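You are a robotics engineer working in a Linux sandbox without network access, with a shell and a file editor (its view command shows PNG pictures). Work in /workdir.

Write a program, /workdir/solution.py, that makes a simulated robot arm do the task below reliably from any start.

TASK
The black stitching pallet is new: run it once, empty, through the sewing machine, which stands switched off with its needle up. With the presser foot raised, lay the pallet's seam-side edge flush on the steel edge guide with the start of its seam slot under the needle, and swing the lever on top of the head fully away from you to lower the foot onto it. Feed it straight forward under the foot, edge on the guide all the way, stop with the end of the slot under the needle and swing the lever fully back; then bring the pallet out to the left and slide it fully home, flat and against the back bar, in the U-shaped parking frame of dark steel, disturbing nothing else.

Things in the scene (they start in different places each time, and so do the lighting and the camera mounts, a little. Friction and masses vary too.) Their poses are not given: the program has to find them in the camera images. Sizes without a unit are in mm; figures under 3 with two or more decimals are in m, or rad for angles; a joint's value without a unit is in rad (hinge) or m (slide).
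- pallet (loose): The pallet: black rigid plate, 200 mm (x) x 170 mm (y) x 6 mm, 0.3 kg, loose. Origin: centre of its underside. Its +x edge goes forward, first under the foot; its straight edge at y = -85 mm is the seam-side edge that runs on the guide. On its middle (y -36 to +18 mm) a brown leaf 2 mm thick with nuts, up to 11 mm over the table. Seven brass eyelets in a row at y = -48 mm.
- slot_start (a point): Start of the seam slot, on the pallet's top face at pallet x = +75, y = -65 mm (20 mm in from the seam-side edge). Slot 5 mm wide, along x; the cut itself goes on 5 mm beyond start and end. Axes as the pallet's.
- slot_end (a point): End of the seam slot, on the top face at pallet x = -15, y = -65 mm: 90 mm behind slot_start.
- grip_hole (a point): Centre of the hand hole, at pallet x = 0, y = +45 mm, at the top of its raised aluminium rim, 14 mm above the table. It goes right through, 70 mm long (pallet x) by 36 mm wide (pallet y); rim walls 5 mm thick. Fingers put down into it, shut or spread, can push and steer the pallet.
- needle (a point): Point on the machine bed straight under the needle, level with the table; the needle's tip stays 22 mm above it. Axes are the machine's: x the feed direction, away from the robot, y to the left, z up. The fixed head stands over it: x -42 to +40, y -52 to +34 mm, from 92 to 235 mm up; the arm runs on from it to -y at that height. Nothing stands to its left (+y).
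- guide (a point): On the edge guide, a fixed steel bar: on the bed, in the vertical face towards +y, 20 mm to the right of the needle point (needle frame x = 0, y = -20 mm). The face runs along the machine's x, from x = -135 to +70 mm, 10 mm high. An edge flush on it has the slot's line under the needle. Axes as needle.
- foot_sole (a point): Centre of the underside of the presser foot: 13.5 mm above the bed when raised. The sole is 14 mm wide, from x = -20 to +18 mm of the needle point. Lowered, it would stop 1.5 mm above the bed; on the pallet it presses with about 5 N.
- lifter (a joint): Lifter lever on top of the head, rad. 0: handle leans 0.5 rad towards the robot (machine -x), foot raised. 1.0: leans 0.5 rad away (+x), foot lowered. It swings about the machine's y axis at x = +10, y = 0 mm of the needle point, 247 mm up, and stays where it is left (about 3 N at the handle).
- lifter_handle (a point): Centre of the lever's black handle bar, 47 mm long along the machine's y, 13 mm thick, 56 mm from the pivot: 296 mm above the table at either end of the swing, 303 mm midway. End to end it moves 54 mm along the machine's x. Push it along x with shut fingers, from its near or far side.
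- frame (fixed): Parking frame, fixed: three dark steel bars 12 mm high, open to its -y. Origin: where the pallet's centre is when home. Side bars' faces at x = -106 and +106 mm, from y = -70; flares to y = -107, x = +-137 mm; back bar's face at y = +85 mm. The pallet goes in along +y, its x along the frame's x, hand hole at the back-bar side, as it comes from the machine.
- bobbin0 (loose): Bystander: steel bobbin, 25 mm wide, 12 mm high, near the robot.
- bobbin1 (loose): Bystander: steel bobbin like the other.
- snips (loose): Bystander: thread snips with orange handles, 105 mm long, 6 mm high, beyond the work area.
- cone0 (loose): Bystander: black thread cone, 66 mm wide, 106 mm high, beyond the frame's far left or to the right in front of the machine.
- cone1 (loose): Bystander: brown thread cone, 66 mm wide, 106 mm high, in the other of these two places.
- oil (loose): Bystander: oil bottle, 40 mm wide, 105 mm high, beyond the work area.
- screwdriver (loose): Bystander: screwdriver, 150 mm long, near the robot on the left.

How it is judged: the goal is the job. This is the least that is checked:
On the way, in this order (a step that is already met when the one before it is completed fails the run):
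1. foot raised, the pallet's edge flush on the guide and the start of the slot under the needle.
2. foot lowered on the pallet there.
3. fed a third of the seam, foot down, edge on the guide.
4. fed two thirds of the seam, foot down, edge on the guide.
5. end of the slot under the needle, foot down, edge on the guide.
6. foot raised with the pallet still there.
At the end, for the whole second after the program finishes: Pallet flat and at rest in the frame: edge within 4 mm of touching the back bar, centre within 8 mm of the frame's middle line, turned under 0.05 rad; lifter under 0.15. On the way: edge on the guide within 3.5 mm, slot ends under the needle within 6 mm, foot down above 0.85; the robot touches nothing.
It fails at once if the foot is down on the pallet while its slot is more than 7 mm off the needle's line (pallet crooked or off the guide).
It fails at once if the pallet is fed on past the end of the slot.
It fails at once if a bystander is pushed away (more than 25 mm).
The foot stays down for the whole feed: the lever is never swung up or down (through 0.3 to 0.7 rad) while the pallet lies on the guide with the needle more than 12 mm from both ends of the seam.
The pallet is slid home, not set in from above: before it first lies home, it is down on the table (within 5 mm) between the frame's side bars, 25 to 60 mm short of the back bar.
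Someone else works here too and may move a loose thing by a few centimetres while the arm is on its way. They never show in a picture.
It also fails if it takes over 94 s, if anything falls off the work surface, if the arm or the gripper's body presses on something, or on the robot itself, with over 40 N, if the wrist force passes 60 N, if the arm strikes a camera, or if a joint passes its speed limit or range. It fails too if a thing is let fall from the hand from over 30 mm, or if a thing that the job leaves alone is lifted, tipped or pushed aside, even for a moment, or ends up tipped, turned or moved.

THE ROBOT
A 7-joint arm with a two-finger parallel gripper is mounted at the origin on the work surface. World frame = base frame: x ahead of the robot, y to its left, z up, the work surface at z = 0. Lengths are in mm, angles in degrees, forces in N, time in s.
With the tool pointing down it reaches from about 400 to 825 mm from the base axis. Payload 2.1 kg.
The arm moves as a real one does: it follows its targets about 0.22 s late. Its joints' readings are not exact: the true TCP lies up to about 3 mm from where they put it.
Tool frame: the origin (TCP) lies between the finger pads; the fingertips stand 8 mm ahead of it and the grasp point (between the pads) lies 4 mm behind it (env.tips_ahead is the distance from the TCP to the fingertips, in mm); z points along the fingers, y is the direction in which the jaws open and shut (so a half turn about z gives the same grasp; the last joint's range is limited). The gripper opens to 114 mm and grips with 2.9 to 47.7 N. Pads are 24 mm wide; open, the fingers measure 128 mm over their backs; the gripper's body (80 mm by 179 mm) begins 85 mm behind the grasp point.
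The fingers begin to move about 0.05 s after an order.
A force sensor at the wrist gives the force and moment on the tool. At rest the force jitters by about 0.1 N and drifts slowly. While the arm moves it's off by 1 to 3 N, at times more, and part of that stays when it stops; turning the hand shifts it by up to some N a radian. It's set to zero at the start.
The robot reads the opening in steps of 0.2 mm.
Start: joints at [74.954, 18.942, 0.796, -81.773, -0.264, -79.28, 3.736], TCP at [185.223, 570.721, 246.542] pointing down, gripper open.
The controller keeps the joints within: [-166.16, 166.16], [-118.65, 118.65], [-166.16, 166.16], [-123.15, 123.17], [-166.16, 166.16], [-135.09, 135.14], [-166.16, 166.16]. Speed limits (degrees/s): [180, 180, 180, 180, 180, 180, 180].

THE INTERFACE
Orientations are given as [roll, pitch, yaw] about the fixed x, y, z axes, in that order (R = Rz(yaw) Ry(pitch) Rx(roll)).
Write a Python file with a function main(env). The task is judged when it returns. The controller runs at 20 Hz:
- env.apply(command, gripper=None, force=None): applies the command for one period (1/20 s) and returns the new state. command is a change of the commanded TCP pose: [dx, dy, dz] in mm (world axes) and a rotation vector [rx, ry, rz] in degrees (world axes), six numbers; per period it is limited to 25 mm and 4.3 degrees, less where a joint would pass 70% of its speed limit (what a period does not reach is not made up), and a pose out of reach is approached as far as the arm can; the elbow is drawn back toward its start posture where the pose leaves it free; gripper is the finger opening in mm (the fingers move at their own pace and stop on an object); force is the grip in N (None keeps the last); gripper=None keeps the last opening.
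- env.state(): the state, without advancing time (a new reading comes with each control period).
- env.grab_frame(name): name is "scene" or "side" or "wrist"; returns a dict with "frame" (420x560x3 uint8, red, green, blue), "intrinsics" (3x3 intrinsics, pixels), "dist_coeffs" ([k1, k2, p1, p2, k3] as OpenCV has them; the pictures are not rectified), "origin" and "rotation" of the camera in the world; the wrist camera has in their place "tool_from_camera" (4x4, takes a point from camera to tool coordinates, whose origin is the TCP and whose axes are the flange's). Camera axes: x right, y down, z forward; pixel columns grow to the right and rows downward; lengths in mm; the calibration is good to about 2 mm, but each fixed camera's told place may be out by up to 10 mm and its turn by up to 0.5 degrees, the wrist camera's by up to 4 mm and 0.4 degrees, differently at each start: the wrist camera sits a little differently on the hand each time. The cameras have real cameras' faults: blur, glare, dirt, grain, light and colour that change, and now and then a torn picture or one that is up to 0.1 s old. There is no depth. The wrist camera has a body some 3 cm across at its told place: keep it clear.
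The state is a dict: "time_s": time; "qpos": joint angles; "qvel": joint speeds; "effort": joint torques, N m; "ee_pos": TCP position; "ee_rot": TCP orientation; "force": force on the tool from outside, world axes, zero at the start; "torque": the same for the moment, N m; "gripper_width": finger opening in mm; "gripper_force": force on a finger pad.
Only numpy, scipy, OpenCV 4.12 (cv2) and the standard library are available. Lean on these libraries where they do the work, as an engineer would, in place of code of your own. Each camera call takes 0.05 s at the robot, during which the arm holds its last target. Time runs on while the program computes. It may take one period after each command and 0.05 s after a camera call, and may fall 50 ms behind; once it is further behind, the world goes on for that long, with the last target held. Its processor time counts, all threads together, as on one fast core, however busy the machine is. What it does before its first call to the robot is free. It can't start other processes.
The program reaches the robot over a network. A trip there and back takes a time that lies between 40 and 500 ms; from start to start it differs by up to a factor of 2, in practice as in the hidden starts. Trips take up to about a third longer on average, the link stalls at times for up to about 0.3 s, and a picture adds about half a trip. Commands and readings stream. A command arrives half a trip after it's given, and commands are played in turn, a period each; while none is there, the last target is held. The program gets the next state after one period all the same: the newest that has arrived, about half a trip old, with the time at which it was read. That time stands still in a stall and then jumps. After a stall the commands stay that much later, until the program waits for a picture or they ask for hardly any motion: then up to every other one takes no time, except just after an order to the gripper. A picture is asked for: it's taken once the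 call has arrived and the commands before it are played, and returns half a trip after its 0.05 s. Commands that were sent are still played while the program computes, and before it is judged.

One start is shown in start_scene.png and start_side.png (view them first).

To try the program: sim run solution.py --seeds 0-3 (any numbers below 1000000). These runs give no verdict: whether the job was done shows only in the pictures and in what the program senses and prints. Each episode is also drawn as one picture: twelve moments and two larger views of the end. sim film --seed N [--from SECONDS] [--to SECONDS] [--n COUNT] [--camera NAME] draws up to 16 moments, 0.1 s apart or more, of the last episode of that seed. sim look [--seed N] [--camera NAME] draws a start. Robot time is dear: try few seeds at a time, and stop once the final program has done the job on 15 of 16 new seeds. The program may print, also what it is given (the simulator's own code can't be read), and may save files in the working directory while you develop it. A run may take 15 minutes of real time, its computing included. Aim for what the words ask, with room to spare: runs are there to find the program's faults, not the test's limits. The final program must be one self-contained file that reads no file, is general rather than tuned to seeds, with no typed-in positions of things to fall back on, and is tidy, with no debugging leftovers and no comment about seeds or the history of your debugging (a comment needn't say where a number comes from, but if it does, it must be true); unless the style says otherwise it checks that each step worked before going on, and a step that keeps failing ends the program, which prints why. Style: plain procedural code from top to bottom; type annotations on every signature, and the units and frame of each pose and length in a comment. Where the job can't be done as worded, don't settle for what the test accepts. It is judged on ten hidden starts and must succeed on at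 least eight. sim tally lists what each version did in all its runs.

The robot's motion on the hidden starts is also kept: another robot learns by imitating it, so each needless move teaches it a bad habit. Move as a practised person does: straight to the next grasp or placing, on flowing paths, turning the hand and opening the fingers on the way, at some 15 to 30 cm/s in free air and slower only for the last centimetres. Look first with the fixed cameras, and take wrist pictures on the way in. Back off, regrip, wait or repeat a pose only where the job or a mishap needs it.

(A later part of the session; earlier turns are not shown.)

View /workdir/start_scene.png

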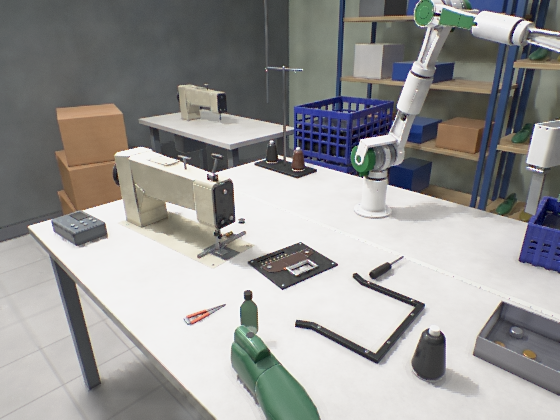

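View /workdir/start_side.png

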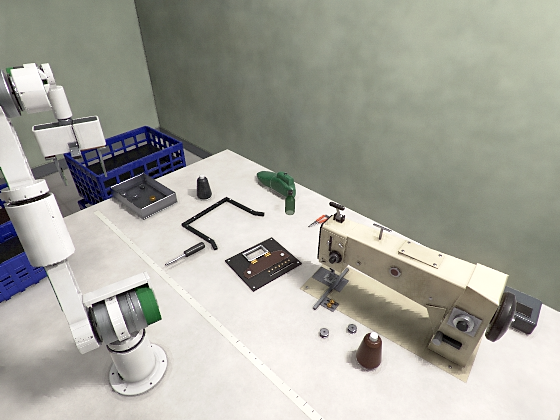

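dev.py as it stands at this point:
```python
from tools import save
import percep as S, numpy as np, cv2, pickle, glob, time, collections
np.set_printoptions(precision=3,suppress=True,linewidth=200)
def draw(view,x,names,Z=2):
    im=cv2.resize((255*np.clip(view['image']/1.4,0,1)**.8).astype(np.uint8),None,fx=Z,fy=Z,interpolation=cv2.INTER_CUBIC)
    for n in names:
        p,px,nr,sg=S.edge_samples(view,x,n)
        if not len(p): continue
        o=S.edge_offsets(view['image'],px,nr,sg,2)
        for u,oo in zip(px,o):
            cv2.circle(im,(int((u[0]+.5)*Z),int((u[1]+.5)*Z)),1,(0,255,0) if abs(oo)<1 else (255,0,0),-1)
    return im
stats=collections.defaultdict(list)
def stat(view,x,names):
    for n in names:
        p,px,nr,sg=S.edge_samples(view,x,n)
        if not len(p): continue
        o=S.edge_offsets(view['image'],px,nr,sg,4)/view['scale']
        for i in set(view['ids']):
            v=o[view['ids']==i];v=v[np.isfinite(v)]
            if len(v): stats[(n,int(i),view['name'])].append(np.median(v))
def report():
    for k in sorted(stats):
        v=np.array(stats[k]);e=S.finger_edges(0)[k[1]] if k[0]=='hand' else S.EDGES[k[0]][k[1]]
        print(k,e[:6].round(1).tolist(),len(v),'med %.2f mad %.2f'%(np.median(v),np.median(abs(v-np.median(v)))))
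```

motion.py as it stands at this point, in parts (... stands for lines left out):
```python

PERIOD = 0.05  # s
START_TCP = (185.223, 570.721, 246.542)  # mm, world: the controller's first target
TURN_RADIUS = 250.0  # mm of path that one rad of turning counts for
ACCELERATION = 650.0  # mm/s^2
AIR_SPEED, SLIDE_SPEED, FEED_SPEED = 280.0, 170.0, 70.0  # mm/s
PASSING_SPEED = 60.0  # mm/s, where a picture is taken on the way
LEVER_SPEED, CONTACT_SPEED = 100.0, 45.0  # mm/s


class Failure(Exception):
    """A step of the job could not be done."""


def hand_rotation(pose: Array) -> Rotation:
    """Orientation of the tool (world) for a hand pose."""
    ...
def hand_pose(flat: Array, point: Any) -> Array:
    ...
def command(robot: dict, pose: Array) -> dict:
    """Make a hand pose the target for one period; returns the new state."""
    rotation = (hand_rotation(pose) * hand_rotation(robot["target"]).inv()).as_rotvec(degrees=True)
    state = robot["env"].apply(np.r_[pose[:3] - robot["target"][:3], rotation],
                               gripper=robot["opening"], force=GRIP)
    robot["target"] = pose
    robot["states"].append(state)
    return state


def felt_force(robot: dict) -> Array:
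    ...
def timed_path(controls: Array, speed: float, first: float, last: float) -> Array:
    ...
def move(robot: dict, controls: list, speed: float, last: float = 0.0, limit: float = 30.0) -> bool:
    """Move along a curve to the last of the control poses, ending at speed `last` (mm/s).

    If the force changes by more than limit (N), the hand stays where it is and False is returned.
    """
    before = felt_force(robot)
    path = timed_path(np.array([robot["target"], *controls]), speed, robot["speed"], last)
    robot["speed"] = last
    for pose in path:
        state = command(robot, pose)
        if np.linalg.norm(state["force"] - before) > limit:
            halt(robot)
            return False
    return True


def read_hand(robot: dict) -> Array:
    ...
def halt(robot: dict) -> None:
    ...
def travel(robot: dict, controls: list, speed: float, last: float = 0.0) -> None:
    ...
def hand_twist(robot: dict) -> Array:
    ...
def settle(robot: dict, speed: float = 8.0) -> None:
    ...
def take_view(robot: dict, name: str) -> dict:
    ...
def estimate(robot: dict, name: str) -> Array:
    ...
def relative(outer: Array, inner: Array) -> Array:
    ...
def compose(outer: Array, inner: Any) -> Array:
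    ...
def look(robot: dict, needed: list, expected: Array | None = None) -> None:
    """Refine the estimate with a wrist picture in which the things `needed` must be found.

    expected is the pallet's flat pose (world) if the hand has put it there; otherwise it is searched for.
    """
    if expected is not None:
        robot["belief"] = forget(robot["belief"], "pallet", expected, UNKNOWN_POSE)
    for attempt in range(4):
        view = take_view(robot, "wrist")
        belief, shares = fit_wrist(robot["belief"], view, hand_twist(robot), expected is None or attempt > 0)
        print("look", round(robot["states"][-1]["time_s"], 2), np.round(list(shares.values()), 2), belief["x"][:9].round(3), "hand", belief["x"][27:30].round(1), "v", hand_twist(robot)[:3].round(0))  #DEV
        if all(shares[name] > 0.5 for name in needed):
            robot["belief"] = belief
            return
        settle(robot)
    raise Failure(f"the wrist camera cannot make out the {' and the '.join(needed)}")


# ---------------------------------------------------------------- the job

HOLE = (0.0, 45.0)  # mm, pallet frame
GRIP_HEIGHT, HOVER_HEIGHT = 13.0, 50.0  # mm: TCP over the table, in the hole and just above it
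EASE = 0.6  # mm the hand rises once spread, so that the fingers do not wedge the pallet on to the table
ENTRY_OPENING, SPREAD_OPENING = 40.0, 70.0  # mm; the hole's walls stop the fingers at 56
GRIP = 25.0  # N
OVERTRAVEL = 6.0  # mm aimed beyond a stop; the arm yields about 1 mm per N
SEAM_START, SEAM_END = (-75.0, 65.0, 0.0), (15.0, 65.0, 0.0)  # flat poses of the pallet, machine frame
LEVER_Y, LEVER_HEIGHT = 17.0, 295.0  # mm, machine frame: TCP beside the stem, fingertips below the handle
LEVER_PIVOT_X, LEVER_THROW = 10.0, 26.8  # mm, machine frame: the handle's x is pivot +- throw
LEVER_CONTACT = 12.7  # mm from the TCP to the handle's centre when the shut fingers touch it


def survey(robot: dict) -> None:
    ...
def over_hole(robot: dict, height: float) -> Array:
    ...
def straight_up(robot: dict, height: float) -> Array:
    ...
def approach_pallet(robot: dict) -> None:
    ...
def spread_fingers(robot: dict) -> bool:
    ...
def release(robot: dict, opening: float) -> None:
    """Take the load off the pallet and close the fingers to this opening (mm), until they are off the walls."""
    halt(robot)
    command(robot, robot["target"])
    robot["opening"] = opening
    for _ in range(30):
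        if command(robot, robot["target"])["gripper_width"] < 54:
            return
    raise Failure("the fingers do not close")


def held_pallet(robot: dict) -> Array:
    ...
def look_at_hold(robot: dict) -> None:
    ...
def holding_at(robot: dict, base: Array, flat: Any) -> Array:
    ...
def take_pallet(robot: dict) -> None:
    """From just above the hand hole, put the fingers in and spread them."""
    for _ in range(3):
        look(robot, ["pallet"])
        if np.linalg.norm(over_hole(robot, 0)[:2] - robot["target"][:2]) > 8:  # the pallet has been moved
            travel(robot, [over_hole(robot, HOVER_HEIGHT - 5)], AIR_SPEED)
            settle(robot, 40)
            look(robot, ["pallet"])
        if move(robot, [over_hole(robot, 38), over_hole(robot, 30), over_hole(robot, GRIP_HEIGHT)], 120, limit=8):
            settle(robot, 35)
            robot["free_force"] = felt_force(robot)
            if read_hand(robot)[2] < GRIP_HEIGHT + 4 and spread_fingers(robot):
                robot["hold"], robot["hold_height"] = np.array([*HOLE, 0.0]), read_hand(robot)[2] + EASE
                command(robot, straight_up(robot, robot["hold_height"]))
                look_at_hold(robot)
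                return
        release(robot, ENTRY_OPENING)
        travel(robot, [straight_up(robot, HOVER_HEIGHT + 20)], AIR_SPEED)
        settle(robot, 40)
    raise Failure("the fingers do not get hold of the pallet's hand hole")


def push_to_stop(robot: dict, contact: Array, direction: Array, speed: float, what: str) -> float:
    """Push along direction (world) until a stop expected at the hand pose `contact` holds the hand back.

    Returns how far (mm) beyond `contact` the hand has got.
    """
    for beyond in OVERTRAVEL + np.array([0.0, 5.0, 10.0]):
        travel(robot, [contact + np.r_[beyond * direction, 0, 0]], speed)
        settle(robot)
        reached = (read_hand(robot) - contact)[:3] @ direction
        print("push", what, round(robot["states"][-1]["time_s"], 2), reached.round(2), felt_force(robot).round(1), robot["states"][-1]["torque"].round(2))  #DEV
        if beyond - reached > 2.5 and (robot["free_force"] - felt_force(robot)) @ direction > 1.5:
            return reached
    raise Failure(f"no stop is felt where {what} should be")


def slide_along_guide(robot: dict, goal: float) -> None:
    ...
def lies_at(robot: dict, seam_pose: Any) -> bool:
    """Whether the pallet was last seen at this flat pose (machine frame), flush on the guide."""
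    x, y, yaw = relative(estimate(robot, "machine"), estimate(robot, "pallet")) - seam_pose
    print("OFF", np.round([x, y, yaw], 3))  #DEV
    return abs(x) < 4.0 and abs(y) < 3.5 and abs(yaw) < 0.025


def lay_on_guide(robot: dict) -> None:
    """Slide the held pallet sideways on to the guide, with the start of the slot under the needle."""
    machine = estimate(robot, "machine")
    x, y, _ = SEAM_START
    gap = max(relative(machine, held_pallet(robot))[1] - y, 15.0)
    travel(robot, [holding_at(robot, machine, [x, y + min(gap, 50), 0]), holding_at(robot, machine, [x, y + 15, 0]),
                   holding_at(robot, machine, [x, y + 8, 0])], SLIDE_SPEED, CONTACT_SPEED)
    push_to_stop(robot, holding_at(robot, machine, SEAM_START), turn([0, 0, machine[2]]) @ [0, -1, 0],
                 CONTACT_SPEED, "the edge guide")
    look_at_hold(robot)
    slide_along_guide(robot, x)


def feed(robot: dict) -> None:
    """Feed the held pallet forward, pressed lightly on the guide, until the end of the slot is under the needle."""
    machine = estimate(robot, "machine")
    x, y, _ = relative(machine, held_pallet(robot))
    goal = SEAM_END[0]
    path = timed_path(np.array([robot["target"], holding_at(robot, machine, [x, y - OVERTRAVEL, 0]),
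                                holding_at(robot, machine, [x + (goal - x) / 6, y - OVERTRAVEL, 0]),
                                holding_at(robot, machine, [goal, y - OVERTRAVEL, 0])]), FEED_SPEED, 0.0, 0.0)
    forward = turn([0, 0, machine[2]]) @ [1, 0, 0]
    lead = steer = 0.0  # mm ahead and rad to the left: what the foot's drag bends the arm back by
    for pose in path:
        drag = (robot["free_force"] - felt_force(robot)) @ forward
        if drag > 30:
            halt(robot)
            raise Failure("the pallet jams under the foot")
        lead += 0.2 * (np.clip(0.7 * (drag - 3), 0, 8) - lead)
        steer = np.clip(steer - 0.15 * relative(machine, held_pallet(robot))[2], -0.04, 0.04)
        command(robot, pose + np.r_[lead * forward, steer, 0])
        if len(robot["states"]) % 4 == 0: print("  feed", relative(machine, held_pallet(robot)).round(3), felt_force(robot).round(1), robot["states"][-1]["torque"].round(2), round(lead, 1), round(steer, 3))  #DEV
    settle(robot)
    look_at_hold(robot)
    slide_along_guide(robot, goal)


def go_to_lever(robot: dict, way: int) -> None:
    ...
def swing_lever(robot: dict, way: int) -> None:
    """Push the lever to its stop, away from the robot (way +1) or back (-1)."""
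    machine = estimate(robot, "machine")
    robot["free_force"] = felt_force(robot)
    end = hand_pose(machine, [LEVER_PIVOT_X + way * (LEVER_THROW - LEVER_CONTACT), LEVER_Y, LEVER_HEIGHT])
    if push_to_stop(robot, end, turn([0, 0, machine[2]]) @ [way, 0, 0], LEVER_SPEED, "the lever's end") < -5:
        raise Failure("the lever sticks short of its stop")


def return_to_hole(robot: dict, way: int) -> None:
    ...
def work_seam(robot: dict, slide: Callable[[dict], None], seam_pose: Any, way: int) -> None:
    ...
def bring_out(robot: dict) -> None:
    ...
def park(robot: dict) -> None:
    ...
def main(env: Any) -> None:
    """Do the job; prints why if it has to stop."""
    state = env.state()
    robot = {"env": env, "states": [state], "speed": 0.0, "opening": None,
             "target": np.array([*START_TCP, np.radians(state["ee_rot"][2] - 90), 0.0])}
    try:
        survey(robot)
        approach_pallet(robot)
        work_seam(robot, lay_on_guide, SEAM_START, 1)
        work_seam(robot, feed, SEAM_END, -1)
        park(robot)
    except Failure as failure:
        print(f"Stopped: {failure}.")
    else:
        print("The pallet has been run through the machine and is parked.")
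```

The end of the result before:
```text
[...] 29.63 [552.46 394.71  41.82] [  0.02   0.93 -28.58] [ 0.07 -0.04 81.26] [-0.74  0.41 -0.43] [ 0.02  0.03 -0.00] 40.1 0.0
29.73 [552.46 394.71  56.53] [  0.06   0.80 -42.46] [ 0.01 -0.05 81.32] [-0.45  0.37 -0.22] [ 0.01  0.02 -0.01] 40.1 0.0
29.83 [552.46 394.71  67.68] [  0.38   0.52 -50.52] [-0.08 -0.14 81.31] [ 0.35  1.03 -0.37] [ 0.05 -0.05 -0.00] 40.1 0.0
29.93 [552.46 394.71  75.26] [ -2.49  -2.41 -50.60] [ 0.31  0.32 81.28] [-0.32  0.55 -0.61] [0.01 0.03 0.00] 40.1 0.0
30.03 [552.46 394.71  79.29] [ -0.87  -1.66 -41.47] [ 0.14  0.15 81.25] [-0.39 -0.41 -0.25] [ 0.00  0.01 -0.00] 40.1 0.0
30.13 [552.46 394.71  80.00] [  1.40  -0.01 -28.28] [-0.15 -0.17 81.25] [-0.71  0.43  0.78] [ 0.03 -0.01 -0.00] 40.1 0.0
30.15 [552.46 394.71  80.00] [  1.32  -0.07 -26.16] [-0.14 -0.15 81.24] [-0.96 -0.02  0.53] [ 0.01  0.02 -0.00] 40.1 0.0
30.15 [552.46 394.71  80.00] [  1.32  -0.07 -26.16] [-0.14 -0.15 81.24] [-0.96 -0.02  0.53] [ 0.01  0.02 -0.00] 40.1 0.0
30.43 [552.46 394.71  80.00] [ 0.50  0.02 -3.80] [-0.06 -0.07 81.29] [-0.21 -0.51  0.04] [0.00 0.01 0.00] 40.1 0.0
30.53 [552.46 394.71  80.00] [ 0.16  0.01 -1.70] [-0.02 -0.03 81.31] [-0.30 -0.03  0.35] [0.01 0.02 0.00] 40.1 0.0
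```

```bash
cd /workdir; python3 - <<'E'
s=open('motion.py').read()
def rep(a,b):
    global s
    assert s.count(a)==1,a
    s=s.replace(a,b)
rep('''    """Make a hand pose the target for one period; returns the new state."""
''','''    """Make a hand pose the target for one period; returns the new state.

    While the pallet is held, the height is kept such that the fingers do not press it on to the table.
    """
    if robot["hold"] is not None:
        pressing = felt_force(robot)[2] - robot["free_force"][2]
        robot["ease"] = np.clip(robot["ease"] + 0.04 * (pressing - 3.0), *EASE)
        pose = np.r_[pose[:2], robot["hold_height"] + robot["ease"], pose[3:]]
''')
rep("EASE = 0.6  # mm the hand rises once spread, so that the fingers do not wedge the pallet on to the table\n","")
rep("GRIP = 25.0  # N\n","")
rep("LEVER_SPEED, CONTACT_SPEED = 100.0, 45.0  # mm/s","LEVER_SPEED, CONTACT_SPEED = 100.0, 45.0  # mm/s\nGRIP = 30.0  # N\nEASE = (0.6, 3.5)  # mm: least and most by which the target is raised while the pallet is held")
rep('''robot["hold"], robot["hold_height"] = np.array([*HOLE, 0.0]), read_hand(robot)[2] + EASE
                command(robot, straight_up(robot, robot["hold_height"]))
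''','''robot.update(hold=np.array([*HOLE, 0.0]), hold_height=read_hand(robot)[2], ease=EASE[0])
                command(robot, robot["target"])
''')
rep('''    halt(robot)
    command(robot, robot["target"])
    robot["opening"] = opening
''','''    robot["hold"] = None
    halt(robot)
    for _ in range(4):
        command(robot, robot["target"])
    robot["opening"] = opening
''')
rep('"opening": None,','"opening": None, "hold": None,')
rep("OVERTRAVEL = 6.0","OVERTRAVEL = 5.0")
rep("12.7  # mm","13.8  # mm")
rep(''' and (robot["free_force"] - felt_force(robot)) @ direction > 1.5:''',":")
rep('''    robot["free_force"] = felt_force(robot)
    end''','    end')
rep('''< 1.2:
            return
''','''< 1.5:
            return
''')
rep('''        settle(robot)
    raise Failure("the pallet does not slide along the guide")
''','''        settle(robot)
''')
rep('''    look_at_hold(robot)
    slide_along_guide(robot, x)
''','''    look_at_hold(robot)
    note_flush(robot)
    slide_along_guide(robot, x)
''')
rep('''def lay_on_guide(''','''def note_flush(robot: dict) -> None:
    """Correct the estimate by the fact that the pallet, pressed on the guide, lies along it."""
    def gap_and_turn(x: Array) -> Array:  # mm, rad
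        return (relative(x[PART["machine"]], x[PART["pallet"]]) - SEAM_START)[1:]

    x, cov = robot["belief"]["x"], robot["belief"]["cov"]
    if gap_and_turn(x)[0] > 5.0:
        raise Failure("something stops the pallet short of the edge guide")
    jacobian = approx_fprime(x, gap_and_turn, 1e-5)
    gain = cov @ jacobian.T @ np.linalg.inv(jacobian @ cov @ jacobian.T + np.diag([0.5, 0.001]) ** 2)
    robot["belief"] = {"x": x - gain @ gap_and_turn(x), "cov": cov - gain @ jacobian @ cov}
    print("flush", gap_and_turn(x).round(4), robot["belief"]["x"][:9].round(3))  #DEV


def lay_on_guide(''')
a=s.index("    path = timed_path(np.array([robot[\"target\"], holding_at");b=s.index("    settle(robot)\n    look_at_hold(robot)\n    slide_along_guide(robot, goal)")
s=s[:a]+'''    controls = [holding_at(robot, machine, [along, y - FEED_PRESS, FEED_STEER]) for along in (x, x + (goal - x) / 6, goal)]
    forward = turn([0, 0, machine[2]]) @ [1, 0, 0]
    lead = 0.0  # mm: aimed ahead by most of what the drag bends the arm back
    for pose in timed_path(np.array([robot["target"], *controls]), FEED_SPEED, 0.0, 0.0):
        drag = (robot["free_force"] - felt_force(robot)) @ forward
        if drag > 30:
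            halt(robot)
            raise Failure("the pallet jams under the foot")
        lead += 0.2 * (np.clip(0.75 * drag, 0, 10) - lead)
        command(robot, pose + np.r_[lead * forward, 0, 0])
        if len(robot["states"]) % 4 == 0: print("  feed", relative(machine, held_pallet(robot)).round(3), felt_force(robot).round(1), robot["states"][-1]["torque"].round(2), round(lead, 1), round(robot["ease"], 2), robot["states"][-1]["ee_pos"][2].round(2))  #DEV
'''+s[b:]
rep("SEAM_START, SEAM_END =","FEED_PRESS, FEED_STEER = 4.0, 0.015  # mm aimed into the guide; rad aimed against the foot's drag, which turns the pallet\nSEAM_START, SEAM_END =")
open('motion.py','w').write(s)
E
cat percep.py motion.py wrap.py > devrun.py; sim run devrun.py --seeds 0,4
```

```text
seed 0: ran (32.1 s, 0.76 s of it while the program computed)
  peaks (forces smoothed over 0.04 s; joint_speed as a share of its limit): {'wrist_N': 18.84, 'joint_speed': 0.27}
  printed:
    survey [0.96 0.97 1.   0.8 ] [ 515.688   45.883    0.144  602.905 -188.26    -0.162  538.74   351.421   -0.152] [-0.72 -1.07  0.84]
    look 3.88 [1.   0.97 0.92] [ 520.878   46.453    0.148  608.37  -188.771   -0.16   543.091  351.192   -0.151] hand [-0.1  9.8  5.2] v [   1. -119.  -63.]
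    look 5.0 [0.91 0.   0.77] [ 522.91    44.482    0.149  608.963 -188.771   -0.161  543.826  351.264   -0.151] hand [ 1.2 -0.5 10. ] v [ -18.    6. -117.]
    spread 6.05 56.278999999999996 [-0.6  0.2  0.3] [516.16  89.05  13.26]
    look 6.22 [0.96 0.   1.  ] [ 522.505   44.299    0.151  609.052 -188.748   -0.161  544.084  351.345   -0.153] hand [-0.1  0.   1.5] v [-0.  0. -0.]
    hold [ 0.4528 45.192  -0.0037] in machine [-122.789  216.157    0.312]
    push the edge guide 8.12 1.21 [-0.7  1.3 -2.1] [ 0.24 -0.05  0.1 ]
    look 8.23 [0.96 0.7  0.  ] [ 545.854 -114.091   -0.156  609.102 -188.412   -0.16   544.065  351.466   -0.153] hand [0.2 0.1 1.2] v [-2. -2.  1.]
    hold [ 0.2906 45.2068 -0.0023] in machine [-74.303  63.269   0.004]
    flush [-1.7315  0.0039] [ 545.959 -114.015   -0.157  609.13  -189.185   -0.157  543.864  350.86    -0.151]
    along 8.23 [-74.217  64.301   0.   ] [-0.7  1.8 -2. ]
    look 10.84 [0.92 0.5  0.  ] [ 544.404 -114.189   -0.153  608.796 -189.261   -0.157  543.883  350.957   -0.151] hand [-0.   0.5  0.6] v [ 2. -4.  0.]
    OFF [-0.343 -0.925  0.004]
    push the lever's end 12.04 0.66 [-6.2  1.1 -2.6] [ 0.29  1.61 -0.01]
    look 13.91 [0.94 0.7  0.  ] [ 544.736 -114.417   -0.152  608.714 -189.256   -0.157  543.891  350.981   -0.152] hand [ 1.2  0.5 10.7] v [ -14.   -6. -128.]
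    spread 14.96 56.278999999999996 [-0.5 -0.1 -0.1] [552.39 -70.34  13.28]
    look 15.12 [0.96 0.6  0.  ] [ 545.272 -114.567   -0.153  608.77  -189.035   -0.157  543.876  351.07    -0.152] hand [-0.  -0.3  1.4] v [ 0. -0.  0.]
    hold [ 0.2925 44.7804 -0.0022] in machine [-74.336  63.654   0.004]
      feed [-74.328  63.661   0.004] [ 0.4 -0.   0.7] [ 0.01  0.11 -0.08] 0.0 0.6 13.29
      feed [-74.278  63.495   0.006] [-2.2  1.8  4.1] [ 0.63 -0.41 -0.37] 0.0 0.6 13.72
      feed [-68.194  63.818   0.01 ] [-11.1   6.1  12.6] [ 0.99  1.14 -0.35] 3.4 1.47 13.73
      feed [-52.215  63.785   0.01 ] [-10.    5.7   9.5] [ 0.89  0.95 -0.34] 6.3 2.94 13.74
      feed [-35.468  63.68    0.011] [-7.8  4.6  4.8] [ 0.75  0.69 -0.31] 6.6 3.5 13.79
      feed [-20.689  63.592   0.012] [-6.7  4.   2.2] [ 0.68  0.57 -0.32] 5.9 3.49 13.81
      feed [-7.117 63.545  0.011] [-6.8  3.7  1.6] [ 0.65  0.49 -0.36] 5.4 3.34 13.76
    look 17.09 [0.96 0.   0.  ] [ 629.336 -127.09    -0.16   608.739 -189.045   -0.157  543.843  351.049   -0.152] hand [-0.2  0.   1.5] v [ 3. -1.  0.]
    hold [ 0.7068 43.8813  0.0119] in machine [10.681 64.409 -0.004]
    along 17.09 [10.681 64.409 -0.004] [-6.7  3.8  2.7]
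    along 17.59 [14.69  64.406 -0.004] [-7.   3.8  2.6]
    look 20.25 [0.96 0.2  0.  ] [ 633.128 -127.954   -0.163  608.562 -189.01    -0.157  543.86   351.112   -0.152] hand [ 0.1  0.8 -0.2] v [ 0. -8.  0.]
    OFF [-0.274 -0.856 -0.006]
    push the lever's end 21.4 -0.74 [ 6.  -0.3 -2.9] [-0.26 -1.81  0.05]
    look 23.17 [0.94 0.   0.  ] [ 633.678 -127.775   -0.161  608.578 -188.989   -0.157  543.876  351.141   -0.152] hand [ 0.3  0.7 10.4] v [  -3.   -8. -125.]
    spread 24.22 56.278999999999996 [-0.2  0.3  0.3] [641.24 -83.59  13.34]
    look 24.38 [0.96 0.   0.  ] [ 633.674 -127.833   -0.161  608.556 -189.002   -0.157  543.842  351.118   -0.152] hand [-0.   0.   1.5] v [ 0. -0.  0.]
    hold [ 0.3801 44.877  -0.0017] in machine [15.253 64.342 -0.004]
    push the frame's back bar 28.38 -0.67 [-1.1 -1.2 -1.8] [-0.38  0.2   0.15]
    look 30.73 [0.84 0.   0.74] [ 544.668  350.824   -0.149  608.61  -189.137   -0.157  543.31   350.431   -0.148] hand [-0.   0.1  1.7] v [ 1. -0.  1.]
    HOME [ 1.285  0.589 -0.002]
    The pallet has been run through the machine and is parked.
    /workdir/data/r_12217_7284.pkl
seed 4: ran (32.96 s, 0.75 s of it while the program computed)
  peaks (forces smoothed over 0.04 s; joint_speed as a share of its limit): {'wrist_N': 17.24, 'joint_speed': 0.22}
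  printed:
    survey [0.97 1.   1.   0.74] [ 507.349   30.049   -0.205  623.665 -175.161   -0.132  558.729  340.973   -0.003] [-3.23 -0.33  5.44]
    look 4.22 [0.85 0.91 0.7 ] [ 511.661   29.409   -0.207  627.883 -177.67    -0.132  564.046  337.989    0.   ] hand [-0.3 20.7 14.8] v [  1. -90. -46.]
    look 5.31 [0.7 0.  0.6] [ 512.925   27.327   -0.203  628.343 -178.81    -0.132  564.736  336.738    0.   ] hand [ 3.1 -0.4 16.8] v [ -25.    3. -113.]
    spread 6.36 56.278999999999996 [-0.3 -0.2  1.3] [521.33  71.46  13.19]
    look 6.55 [0.59 0.   0.6 ] [ 511.894   28.158   -0.221  627.864 -178.535   -0.132  564.338  337.165    0.   ] hand [ 0.3 -0.1  7.1] v [-0.  0. -0.]
    hold [-0.2921 44.3229  0.0156] in machine [-142.208  189.6     -0.089]
    push the edge guide 8.2 -0.97 [-1.   3.3  1.6] [ 0.87  0.17 -0.26]
    look 8.34 [0.69 0.2  0.  ] [ 561.539 -102.453   -0.132  627.166 -181.521   -0.135  564.315  335.259   -0.002] hand [0.  0.3 6.4] v [ 0. -0. -0.]
    hold [-0.137  43.5954  0.0122] in machine [-75.638  69.552   0.003]
    flush [4.5525 0.0026] [ 561.205 -102.482   -0.137  627.115 -178.653   -0.137  564.463  337.324   -0.001]
    along 8.34 [-75.398  66.497   0.005] [-2.   4.9  4. ]
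    look 11.13 [0.84 0.4  0.  ] [ 563.21  -106.914   -0.134  626.61  -178.722   -0.138  564.343  337.285   -0.002] hand [-0.   0.3  1.9] v [ 2. -2. -0.]
    OFF [ 2.342 -2.576  0.003]
    push the lever's end 12.33 0.98 [-5.5  1.  -2. ] [ 0.26  1.45 -0.01]
    look 14.22 [0.73 0.7  0.  ] [ 562.118 -104.196   -0.138  626.845 -178.228   -0.137  564.38   337.595   -0.001] hand [ 1.8  0.4 18.4] v [ -14.   -6. -129.]
    spread 15.28 56.278999999999996 [ 0.1 -0.3  0.1] [568.35 -59.58  13.29]
    look 15.47 [0.69 0.4  0.  ] [ 564.234 -102.96    -0.136  626.721 -178.072   -0.137  564.377  337.655   -0.001] hand [-0.  -0.2  4.1] v [-0. -0. -0.]
    hold [-1.8119 43.5375 -0.0034] in machine [-72.151  65.884   0.001]
      feed [-72.142  65.901   0.001] [ 0.  -0.1  0.7] [0.01 0.01 0.  ] 0.1 0.6 13.3
      feed [-72.138  65.884   0.001] [ 0.4 -0.1  0.8] [ 0.06 -0.02 -0.17] 0.1 0.6 13.28
      feed [-70.65   65.761   0.008] [-8.5  3.5  9.9] [ 0.91  0.97 -0.29] 1.3 0.82 13.66
      feed [-57.385  65.994   0.008] [-10.2   4.4  10.2] [ 0.76  0.95 -0.38] 5.6 2.15 13.57
      feed [-40.262  65.917   0.009] [-8.4  3.7  6.4] [ 0.65  0.78 -0.37] 7.0 3.16 13.62
      feed [-24.245  65.824   0.01 ] [-6.9  3.4  3.4] [ 0.57  0.63 -0.34] 6.6 3.5 13.68
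      feed [-9.969 65.734  0.011] [-5.4  2.7  1.1] [ 0.52  0.51 -0.37] 5.7 3.42 13.68
    look 17.46 [0.72 0.   0.  ] [ 648.186 -113.781   -0.143  626.701 -178.132   -0.137  564.376  337.583   -0.001] hand [-0.2  0.   4.1] v [ 2. -0. -0.]
    hold [-1.6107 42.6067  0.0124] in machine [12.498 66.681 -0.006]
    along 17.46 [12.498 66.681 -0.006] [-6.2  2.8  2.1]
    along 17.86 [14.529 66.673 -0.006] [-6.   3.   2.6]
    look 20.6 [0.9 0.4 0. ] [ 648.822 -117.918   -0.144  626.335 -178.094   -0.137  564.333  337.63    -0.001] hand [0.1 0.9 2.3] v [ 0. -8.  0.]
    OFF [-0.973 -2.31  -0.007]
    push the lever's end 21.8 -1.16 [ 8.3 -1.  -3. ] [-0.29 -2.03  0.04]
    look 23.59 [0.86 0.   0.  ] [ 648.441 -114.766   -0.145  626.323 -178.081   -0.138  564.329  337.645   -0.001] hand [ 0.6  1.2 17.9] v [  -4.   -9. -126.]
    spread 24.64 56.278999999999996 [0.3 0.2 0.2] [655.19 -70.2   13.35]
    look 24.83 [0.83 0.   0.  ] [ 648.094 -114.618   -0.144  626.285 -178.223   -0.138  564.337  337.488   -0.001] hand [0.  0.  7.7] v [-0. -0. -0.]
    hold [ 0.654  44.963  -0.0019] in machine [12.87  65.996 -0.006]
    push the frame's back bar 28.48 0.94 [ 0.4 -1.  -1.9] [-0.02 -0.04 -0.03]
    look 30.18 [0.48 0.   0.54] [ 565.809  338.321   -0.007  626.272 -178.361   -0.137  563.182  336.913    0.004] hand [0.4 0.  6.3] v [-3.  1.  9.]
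    look 30.57 [0.38 0.   0.78] [ 585.589  356.784    0.003  626.249 -178.478   -0.136  563.264  335.478   -0.001] hand [0.3 0.4 6.7] v [0. 0. 1.]
    look 30.96 [0.37 0.   0.76] [ 585.697  356.745    0.004  626.284 -178.409   -0.136  563.317  335.98    -0.   ] hand [0.3 0.2 6.8] v [0. 0. 1.]
    look 31.35 [0.38 0.   0.71] [ 585.675  356.761    0.004  626.267 -178.442   -0.136  563.274  335.748   -0.   ] hand [0.3 0.3 6.8] v [0. 0. 1.]
    Stopped: the wrist camera cannot make out the pallet and the frame.
    /workdir/data/r_12374_7472.pkl
seed 0 drawn, picture: /workdir/pics/film_17_0.png
seed 4 drawn, picture: /workdir/pics/film_17_4.png
2 run
```

```bash
cd /workdir; cat > t3.py <<'E'
from dev import *
ims=[]
for p in sorted(glob.glob('data/p0*')):
    d=pickle.load(open(p,'rb'));b=S.first_belief()
    w=S.make_view('wrist',d['wrist'],d['s']);b,s2=S.fit_view(b,w,b['x'],['hand'],(10,5,3,2));print(b['x'][21:24],np.degrees(b['x'][24:27]),s2)
    ims.append(draw(w,b['x'],['hand'],4)[860:1360,120:2120])
save('o.png',np.vstack([ims[i] for i in (0,3,4,5)]))
E
python3 t3.py
```

View /workdir/pics/o.png

```text
[-0.715 -1.07   0.843] [-0.11  -0.003  0.176] {'hand': 0.8035714285714286}
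[-0.701  2.071 -0.543] [-0.11  -0.007  0.045] {'hand': 0.75}
[ 0.018 -0.351 -0.742] [ 0.162  0.003 -0.16 ] {'hand': 0.8490566037735849}
[-2.508 -0.297  1.043] [-0.151 -0.04   0.237] {'hand': 0.8928571428571429}
[-3.225 -0.327  5.445] [-0.192 -0.129  0.296] {'hand': 0.7368421052631579}
[-4.589 -1.199  5.992] [ 0.117 -0.151  0.   ] {'hand': 0.6551724137931034}
[-2.128 -1.386  1.884] [-0.052 -0.041  0.147] {'hand': 0.7678571428571429}
[-2.319  0.778  0.17 ] [-0.11  -0.054  0.159] {'hand': 0.8}
```

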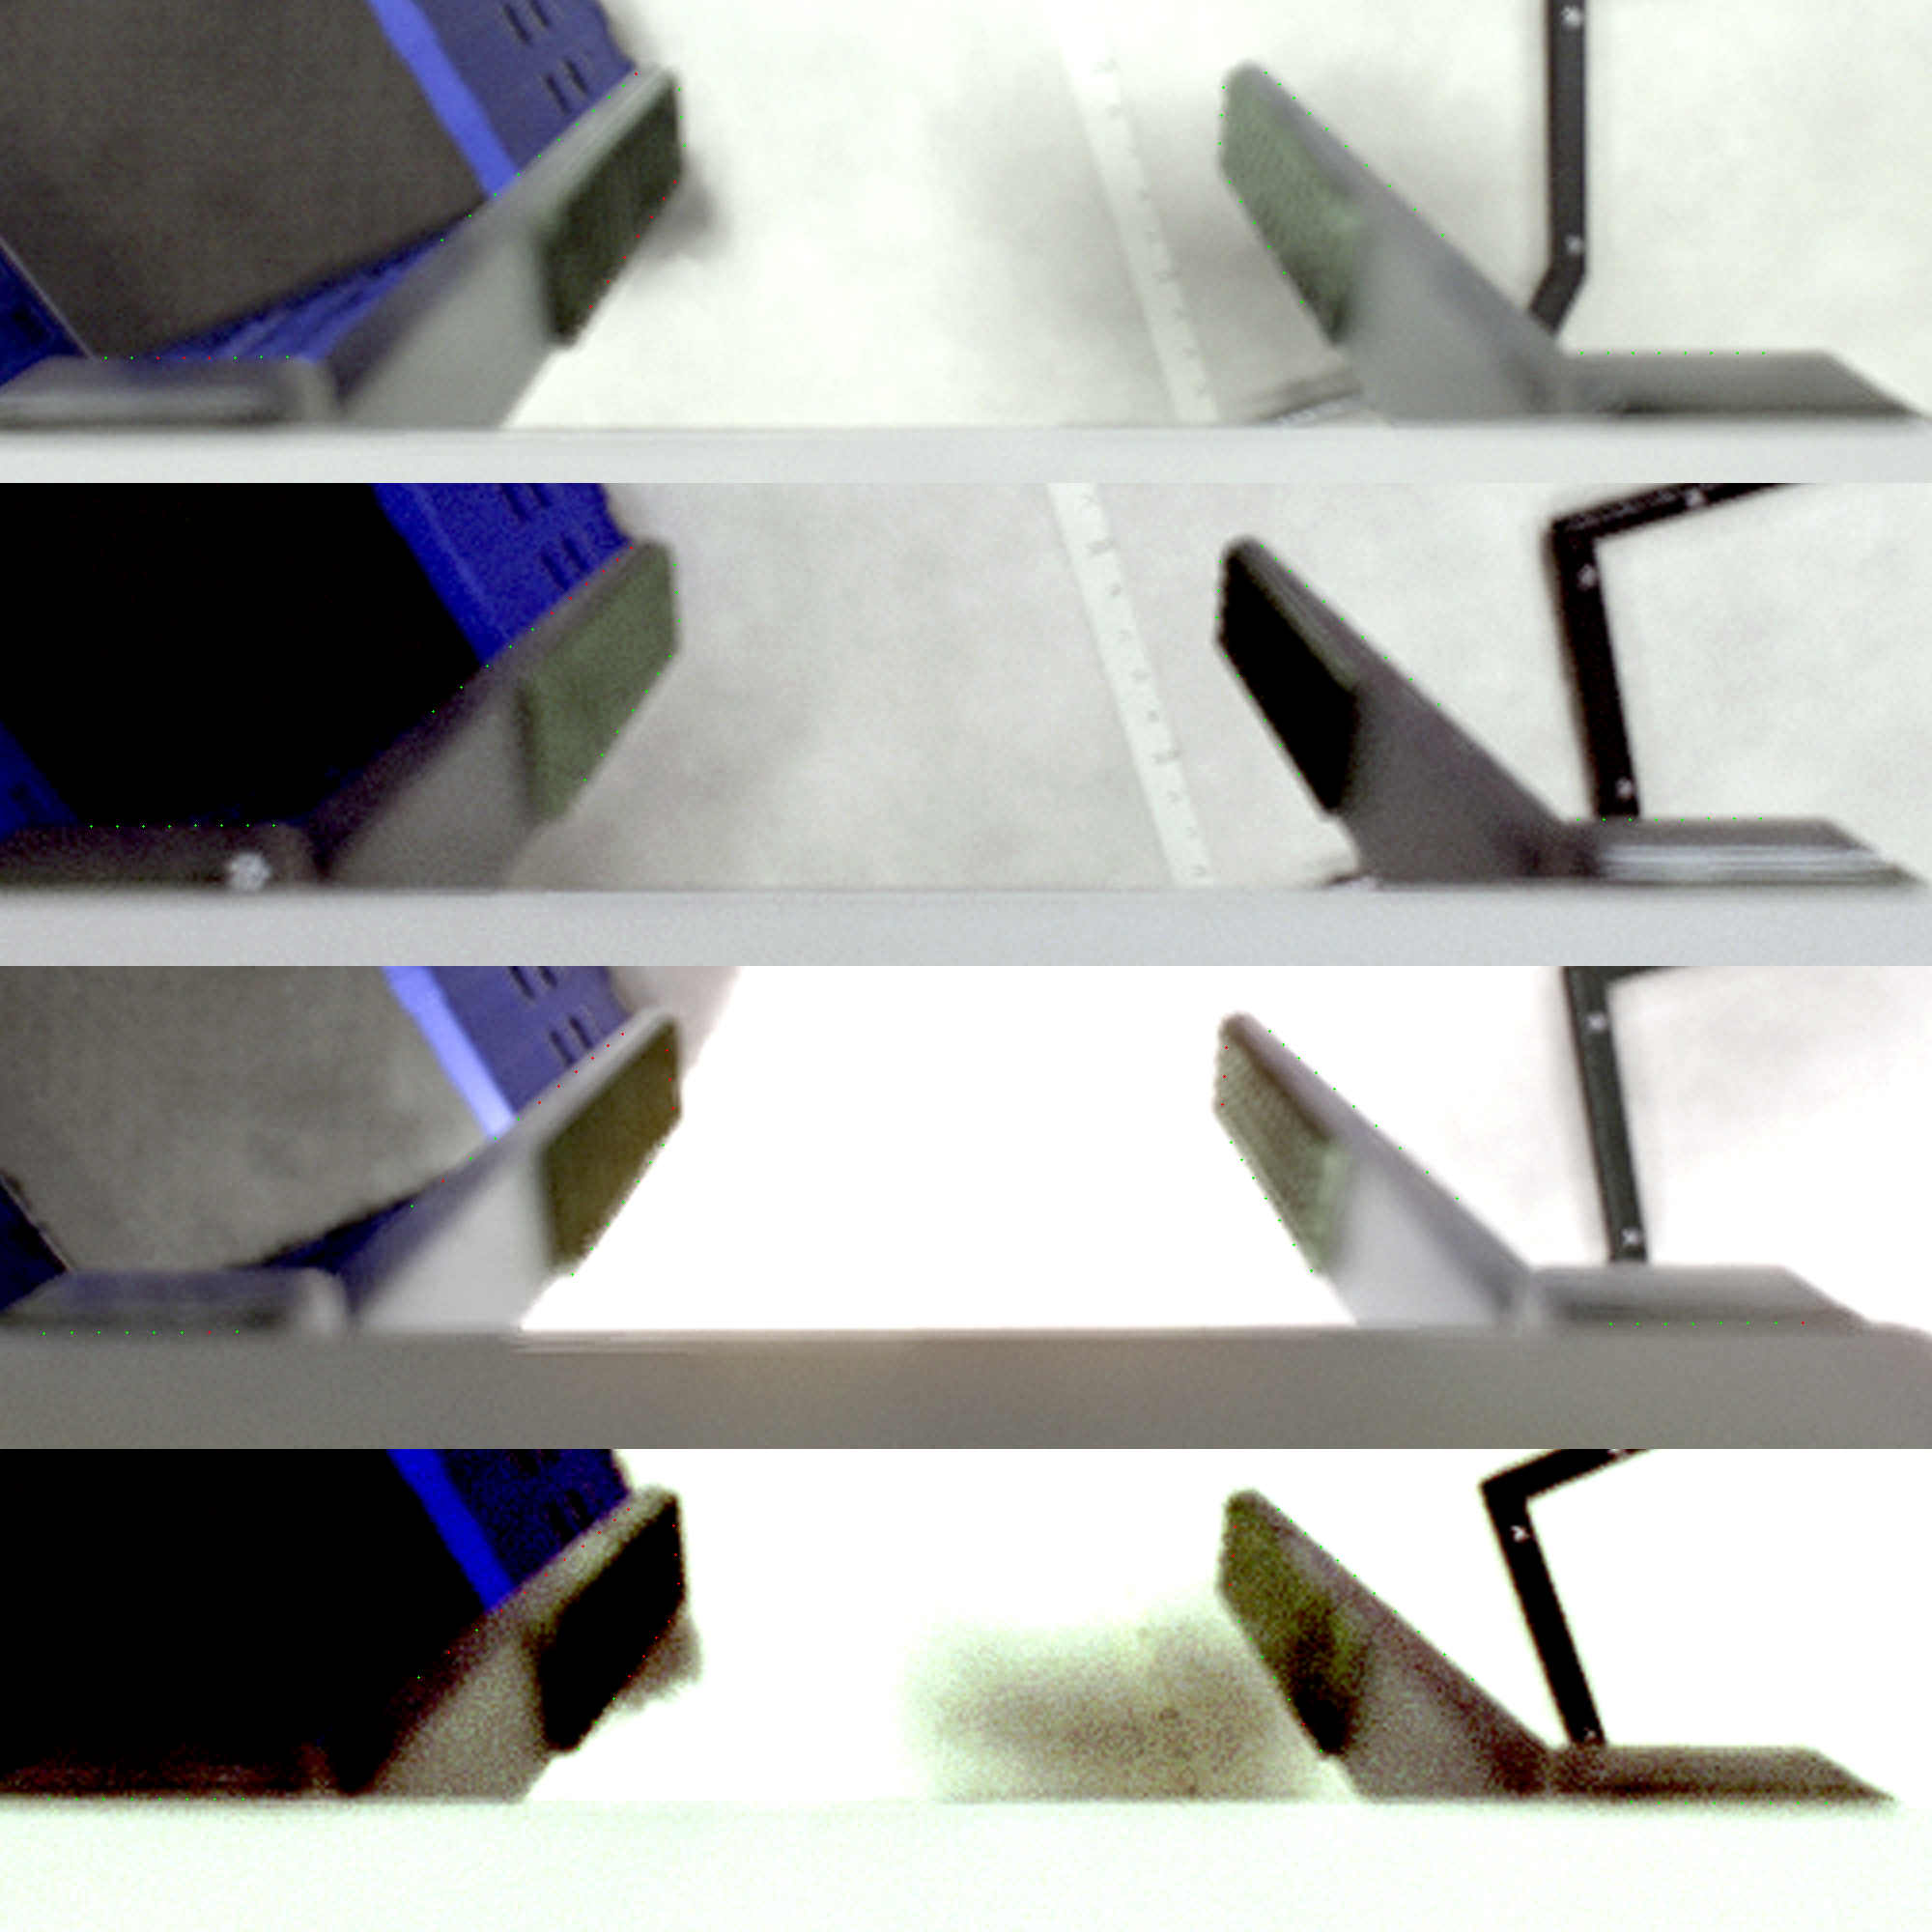

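```bash
cd /workdir; cat > t4.py <<'E'
from dev import *
from scipy.optimize import least_squares
def mk(q):
    def fe(opening):
        y=opening/2
        one=np.array([
        [-12,y,8,10,y,8,0,-1,0,0,1],
        [q[0],y,6,q[0],y,-48,0,-1,0,0,1],
        [12,y+q[1],4,12,y+q[2],-68,0,1,0,0,0],
        [q[3],y+3,q[4],q[3],y+24,q[4],1,0,0,0,0],
        [q[5],0,q[6],q[5],y/5,q[6],1,0,0,0,0]])
        return np.vstack([one, one * [1, -1, 1, 1, -1, 1, 1, -1, 1, 1, 1]])
    return fe
q=np.array([-12,5,9,18,-95,32,-121.])
W=[]
for p in sorted(glob.glob('data/p0*')):
    d=pickle.load(open(p,'rb'));W.append(S.make_view('wrist',d['wrist'],d['s']))
for it in range(4):
    S.finger_edges=mk(q);obs=[];X=[]
    for w in W:
        c=[]
        for dx in (-3,0,3):
            b=S.first_belief();x=b['x'].copy();x[21]=dx
            c.append(S.fit_view(b,w,x,['hand'],(7,4,2)))
        b,sh=max(c,key=lambda r:r[1]['hand']);print(b['x'][21:24],np.degrees(b['x'][24:27]),[round(r[1]['hand'],2) for r in c])
        p,px,nr,sg=S.edge_samples(w,b['x'],'hand');o=S.edge_offsets(w['image'],px,nr,sg,4);ok=np.isfinite(o)
        E=S.finger_edges(w['opening'])[w['ids']];t=np.linalg.norm(p-E[:,:3],axis=1)/np.linalg.norm(E[:,3:6]-E[:,:3],axis=1)
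        obs.append((w['ids'][ok],t[ok],nr[ok],(px+nr*o[:,None])[ok]));X.append(b['x'][21:27])
    def res(v):
        r=[]
        for k,(w,(i,t,nr,u)) in enumerate(zip(W,obs)):
            E=mk(v[:7])(w['opening'])[i];x=np.zeros(33);x[21:27]=v[7+6*k:13+6*k]
            r.append(np.arcsinh(((S.project(w,x,'hand',E[:,:3]+t[:,None]*(E[:,3:6]-E[:,:3]))-u)*nr).sum(1)/.5));r.append(x[21:27]/[2,2,2,.003,.003,.003])
        return np.concatenate(r)
    s=least_squares(res,np.r_[q,np.ravel(X)],x_scale='jac');q=s.x[:7];print('q',q,s.x[7:].reshape(-1,6).mean(0),s.cost)
E
python3 t4.py
```

```text
[-0.897 -1.113  0.623] [-0.086  0.117  0.16 ] [0.84, 0.82, 0.62]
[-0.493  2.095 -0.366] [-0.15  -0.094  0.113] [0.79, 0.81, 0.6]
[ 0.204 -0.326 -0.623] [ 0.159 -0.091 -0.16 ] [0.88, 0.88, 0.58]
[-2.203 -0.26   1.259] [-0.158 -0.21   0.226] [0.91, 0.91, 0.57]
[-3.436 -0.516 -2.011] [ 0.15  -0.041 -0.312] [0.77, 0.58, 0.39]
[ 1.236 -1.267 -2.548] [ 0.022  0.125 -0.035] [0.5, 0.58, 0.46]
[-2.002 -1.362  2.001] [-0.064 -0.116  0.156] [0.62, 0.81, 0.51]
[-2.146  0.81   0.335] [-0.133 -0.145  0.186] [0.84, 0.84, 0.54]
q [ -14.753    3.431    6.191   20.023  -99.323   26.616 -115.946] [-3.294 -0.287  0.887 -0.001 -0.001  0.001] 206.83509931914847
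[-2.827 -1.257  1.802] [-0.086  0.009  0.109] [0.93, 0.93, 0.67]
[-2.618  1.868  0.911] [-0.157 -0.146  0.041] [0.83, 0.83, 0.58]
[-1.905 -0.362  0.55 ] [ 0.187 -0.086 -0.147] [0.94, 0.94, 0.65]
[-4.51  -0.314  2.472] [-0.153 -0.1    0.234] [0.96, 0.62, 0.45]
[-5.192 -0.602  3.174] [ 0.031 -0.174 -0.05 ] [0.66, 0.6, 0.53]
[-6.976 -1.12   7.569] [ 0.047 -0.175 -0.049] [0.65, 0.62, 0.38]
[-4.185 -1.41   3.31 ] [-0.065 -0.127  0.117] [0.96, 0.96, 0.58]
[-4.448  0.73   1.472] [-0.077 -0.036  0.138] [0.88, 0.65, 0.59]
q [ -14.693    3.468    6.327   29.968 -113.607   39.269 -131.801] [-4.142 -0.283  1.887 -0.001 -0.001  0.001] 251.89083667068132
[-2.935 -1.204  0.789] [-0.105  0.103  0.165] [0.79, 0.59, 0.59]
[-2.728  1.972  0.149] [-0.155 -0.088  0.072] [0.84, 0.69, 0.63]
[-2.119 -0.315 -0.28 ] [ 0.167  0.031 -0.112] [0.77, 0.58, 0.48]
[-4.543 -0.374  1.83 ] [-0.075 -0.055  0.095] [0.8, 0.58, 0.44]
[-4.824 -0.462  0.729] [-0.054 -0.281  0.055] [0.56, 0.39, 0.29]
[-6.645 -0.92   5.169] [-0.212 -0.239  0.305] [0.51, 0.47, 0.31]
[-4.256 -1.393  2.314] [-0.067 -0.041  0.136] [0.86, 0.77, 0.56]
[-4.381  0.722  1.019] [-0.053 -0.036  0.105] [0.8, 0.56, 0.38]
q [-14.552   3.738   6.505  16.21  -94.391  10.976 -97.679] [-3.946 -0.26   1.467 -0.001 -0.001  0.001] 243.28585107869796
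[-2.513 -1.205  1.411] [-0.111 -0.016  0.162] [0.95, 0.95, 0.82]
[-2.556  1.911  0.321] [-0.142 -0.063  0.033] [0.85, 0.85, 0.54]
[-1.893 -0.353  0.094] [ 0.177  0.02  -0.133] [0.97, 0.97, 0.68]
[-4.333 -0.281  1.708] [-0.156 -0.066  0.234] [0.97, 0.75, 0.43]
[-4.908 -0.556  2.386] [ 0.017 -0.18  -0.039] [0.73, 0.56, 0.42]
[-6.692 -1.103  7.101] [ 0.038 -0.191 -0.052] [0.69, 0.61, 0.42]
[-4.129 -1.345  2.867] [-0.071 -0.047  0.146] [0.95, 0.95, 0.49]
[-4.171  0.639  0.278] [ 0.017 -0.037 -0.016] [0.84, 0.66, 0.62]
q [ -14.762    3.466    6.282   21.343 -101.852   20.912 -109.919] [-4.176 -0.283  1.909 -0.001 -0.001  0.001] 230.28362080912808
```

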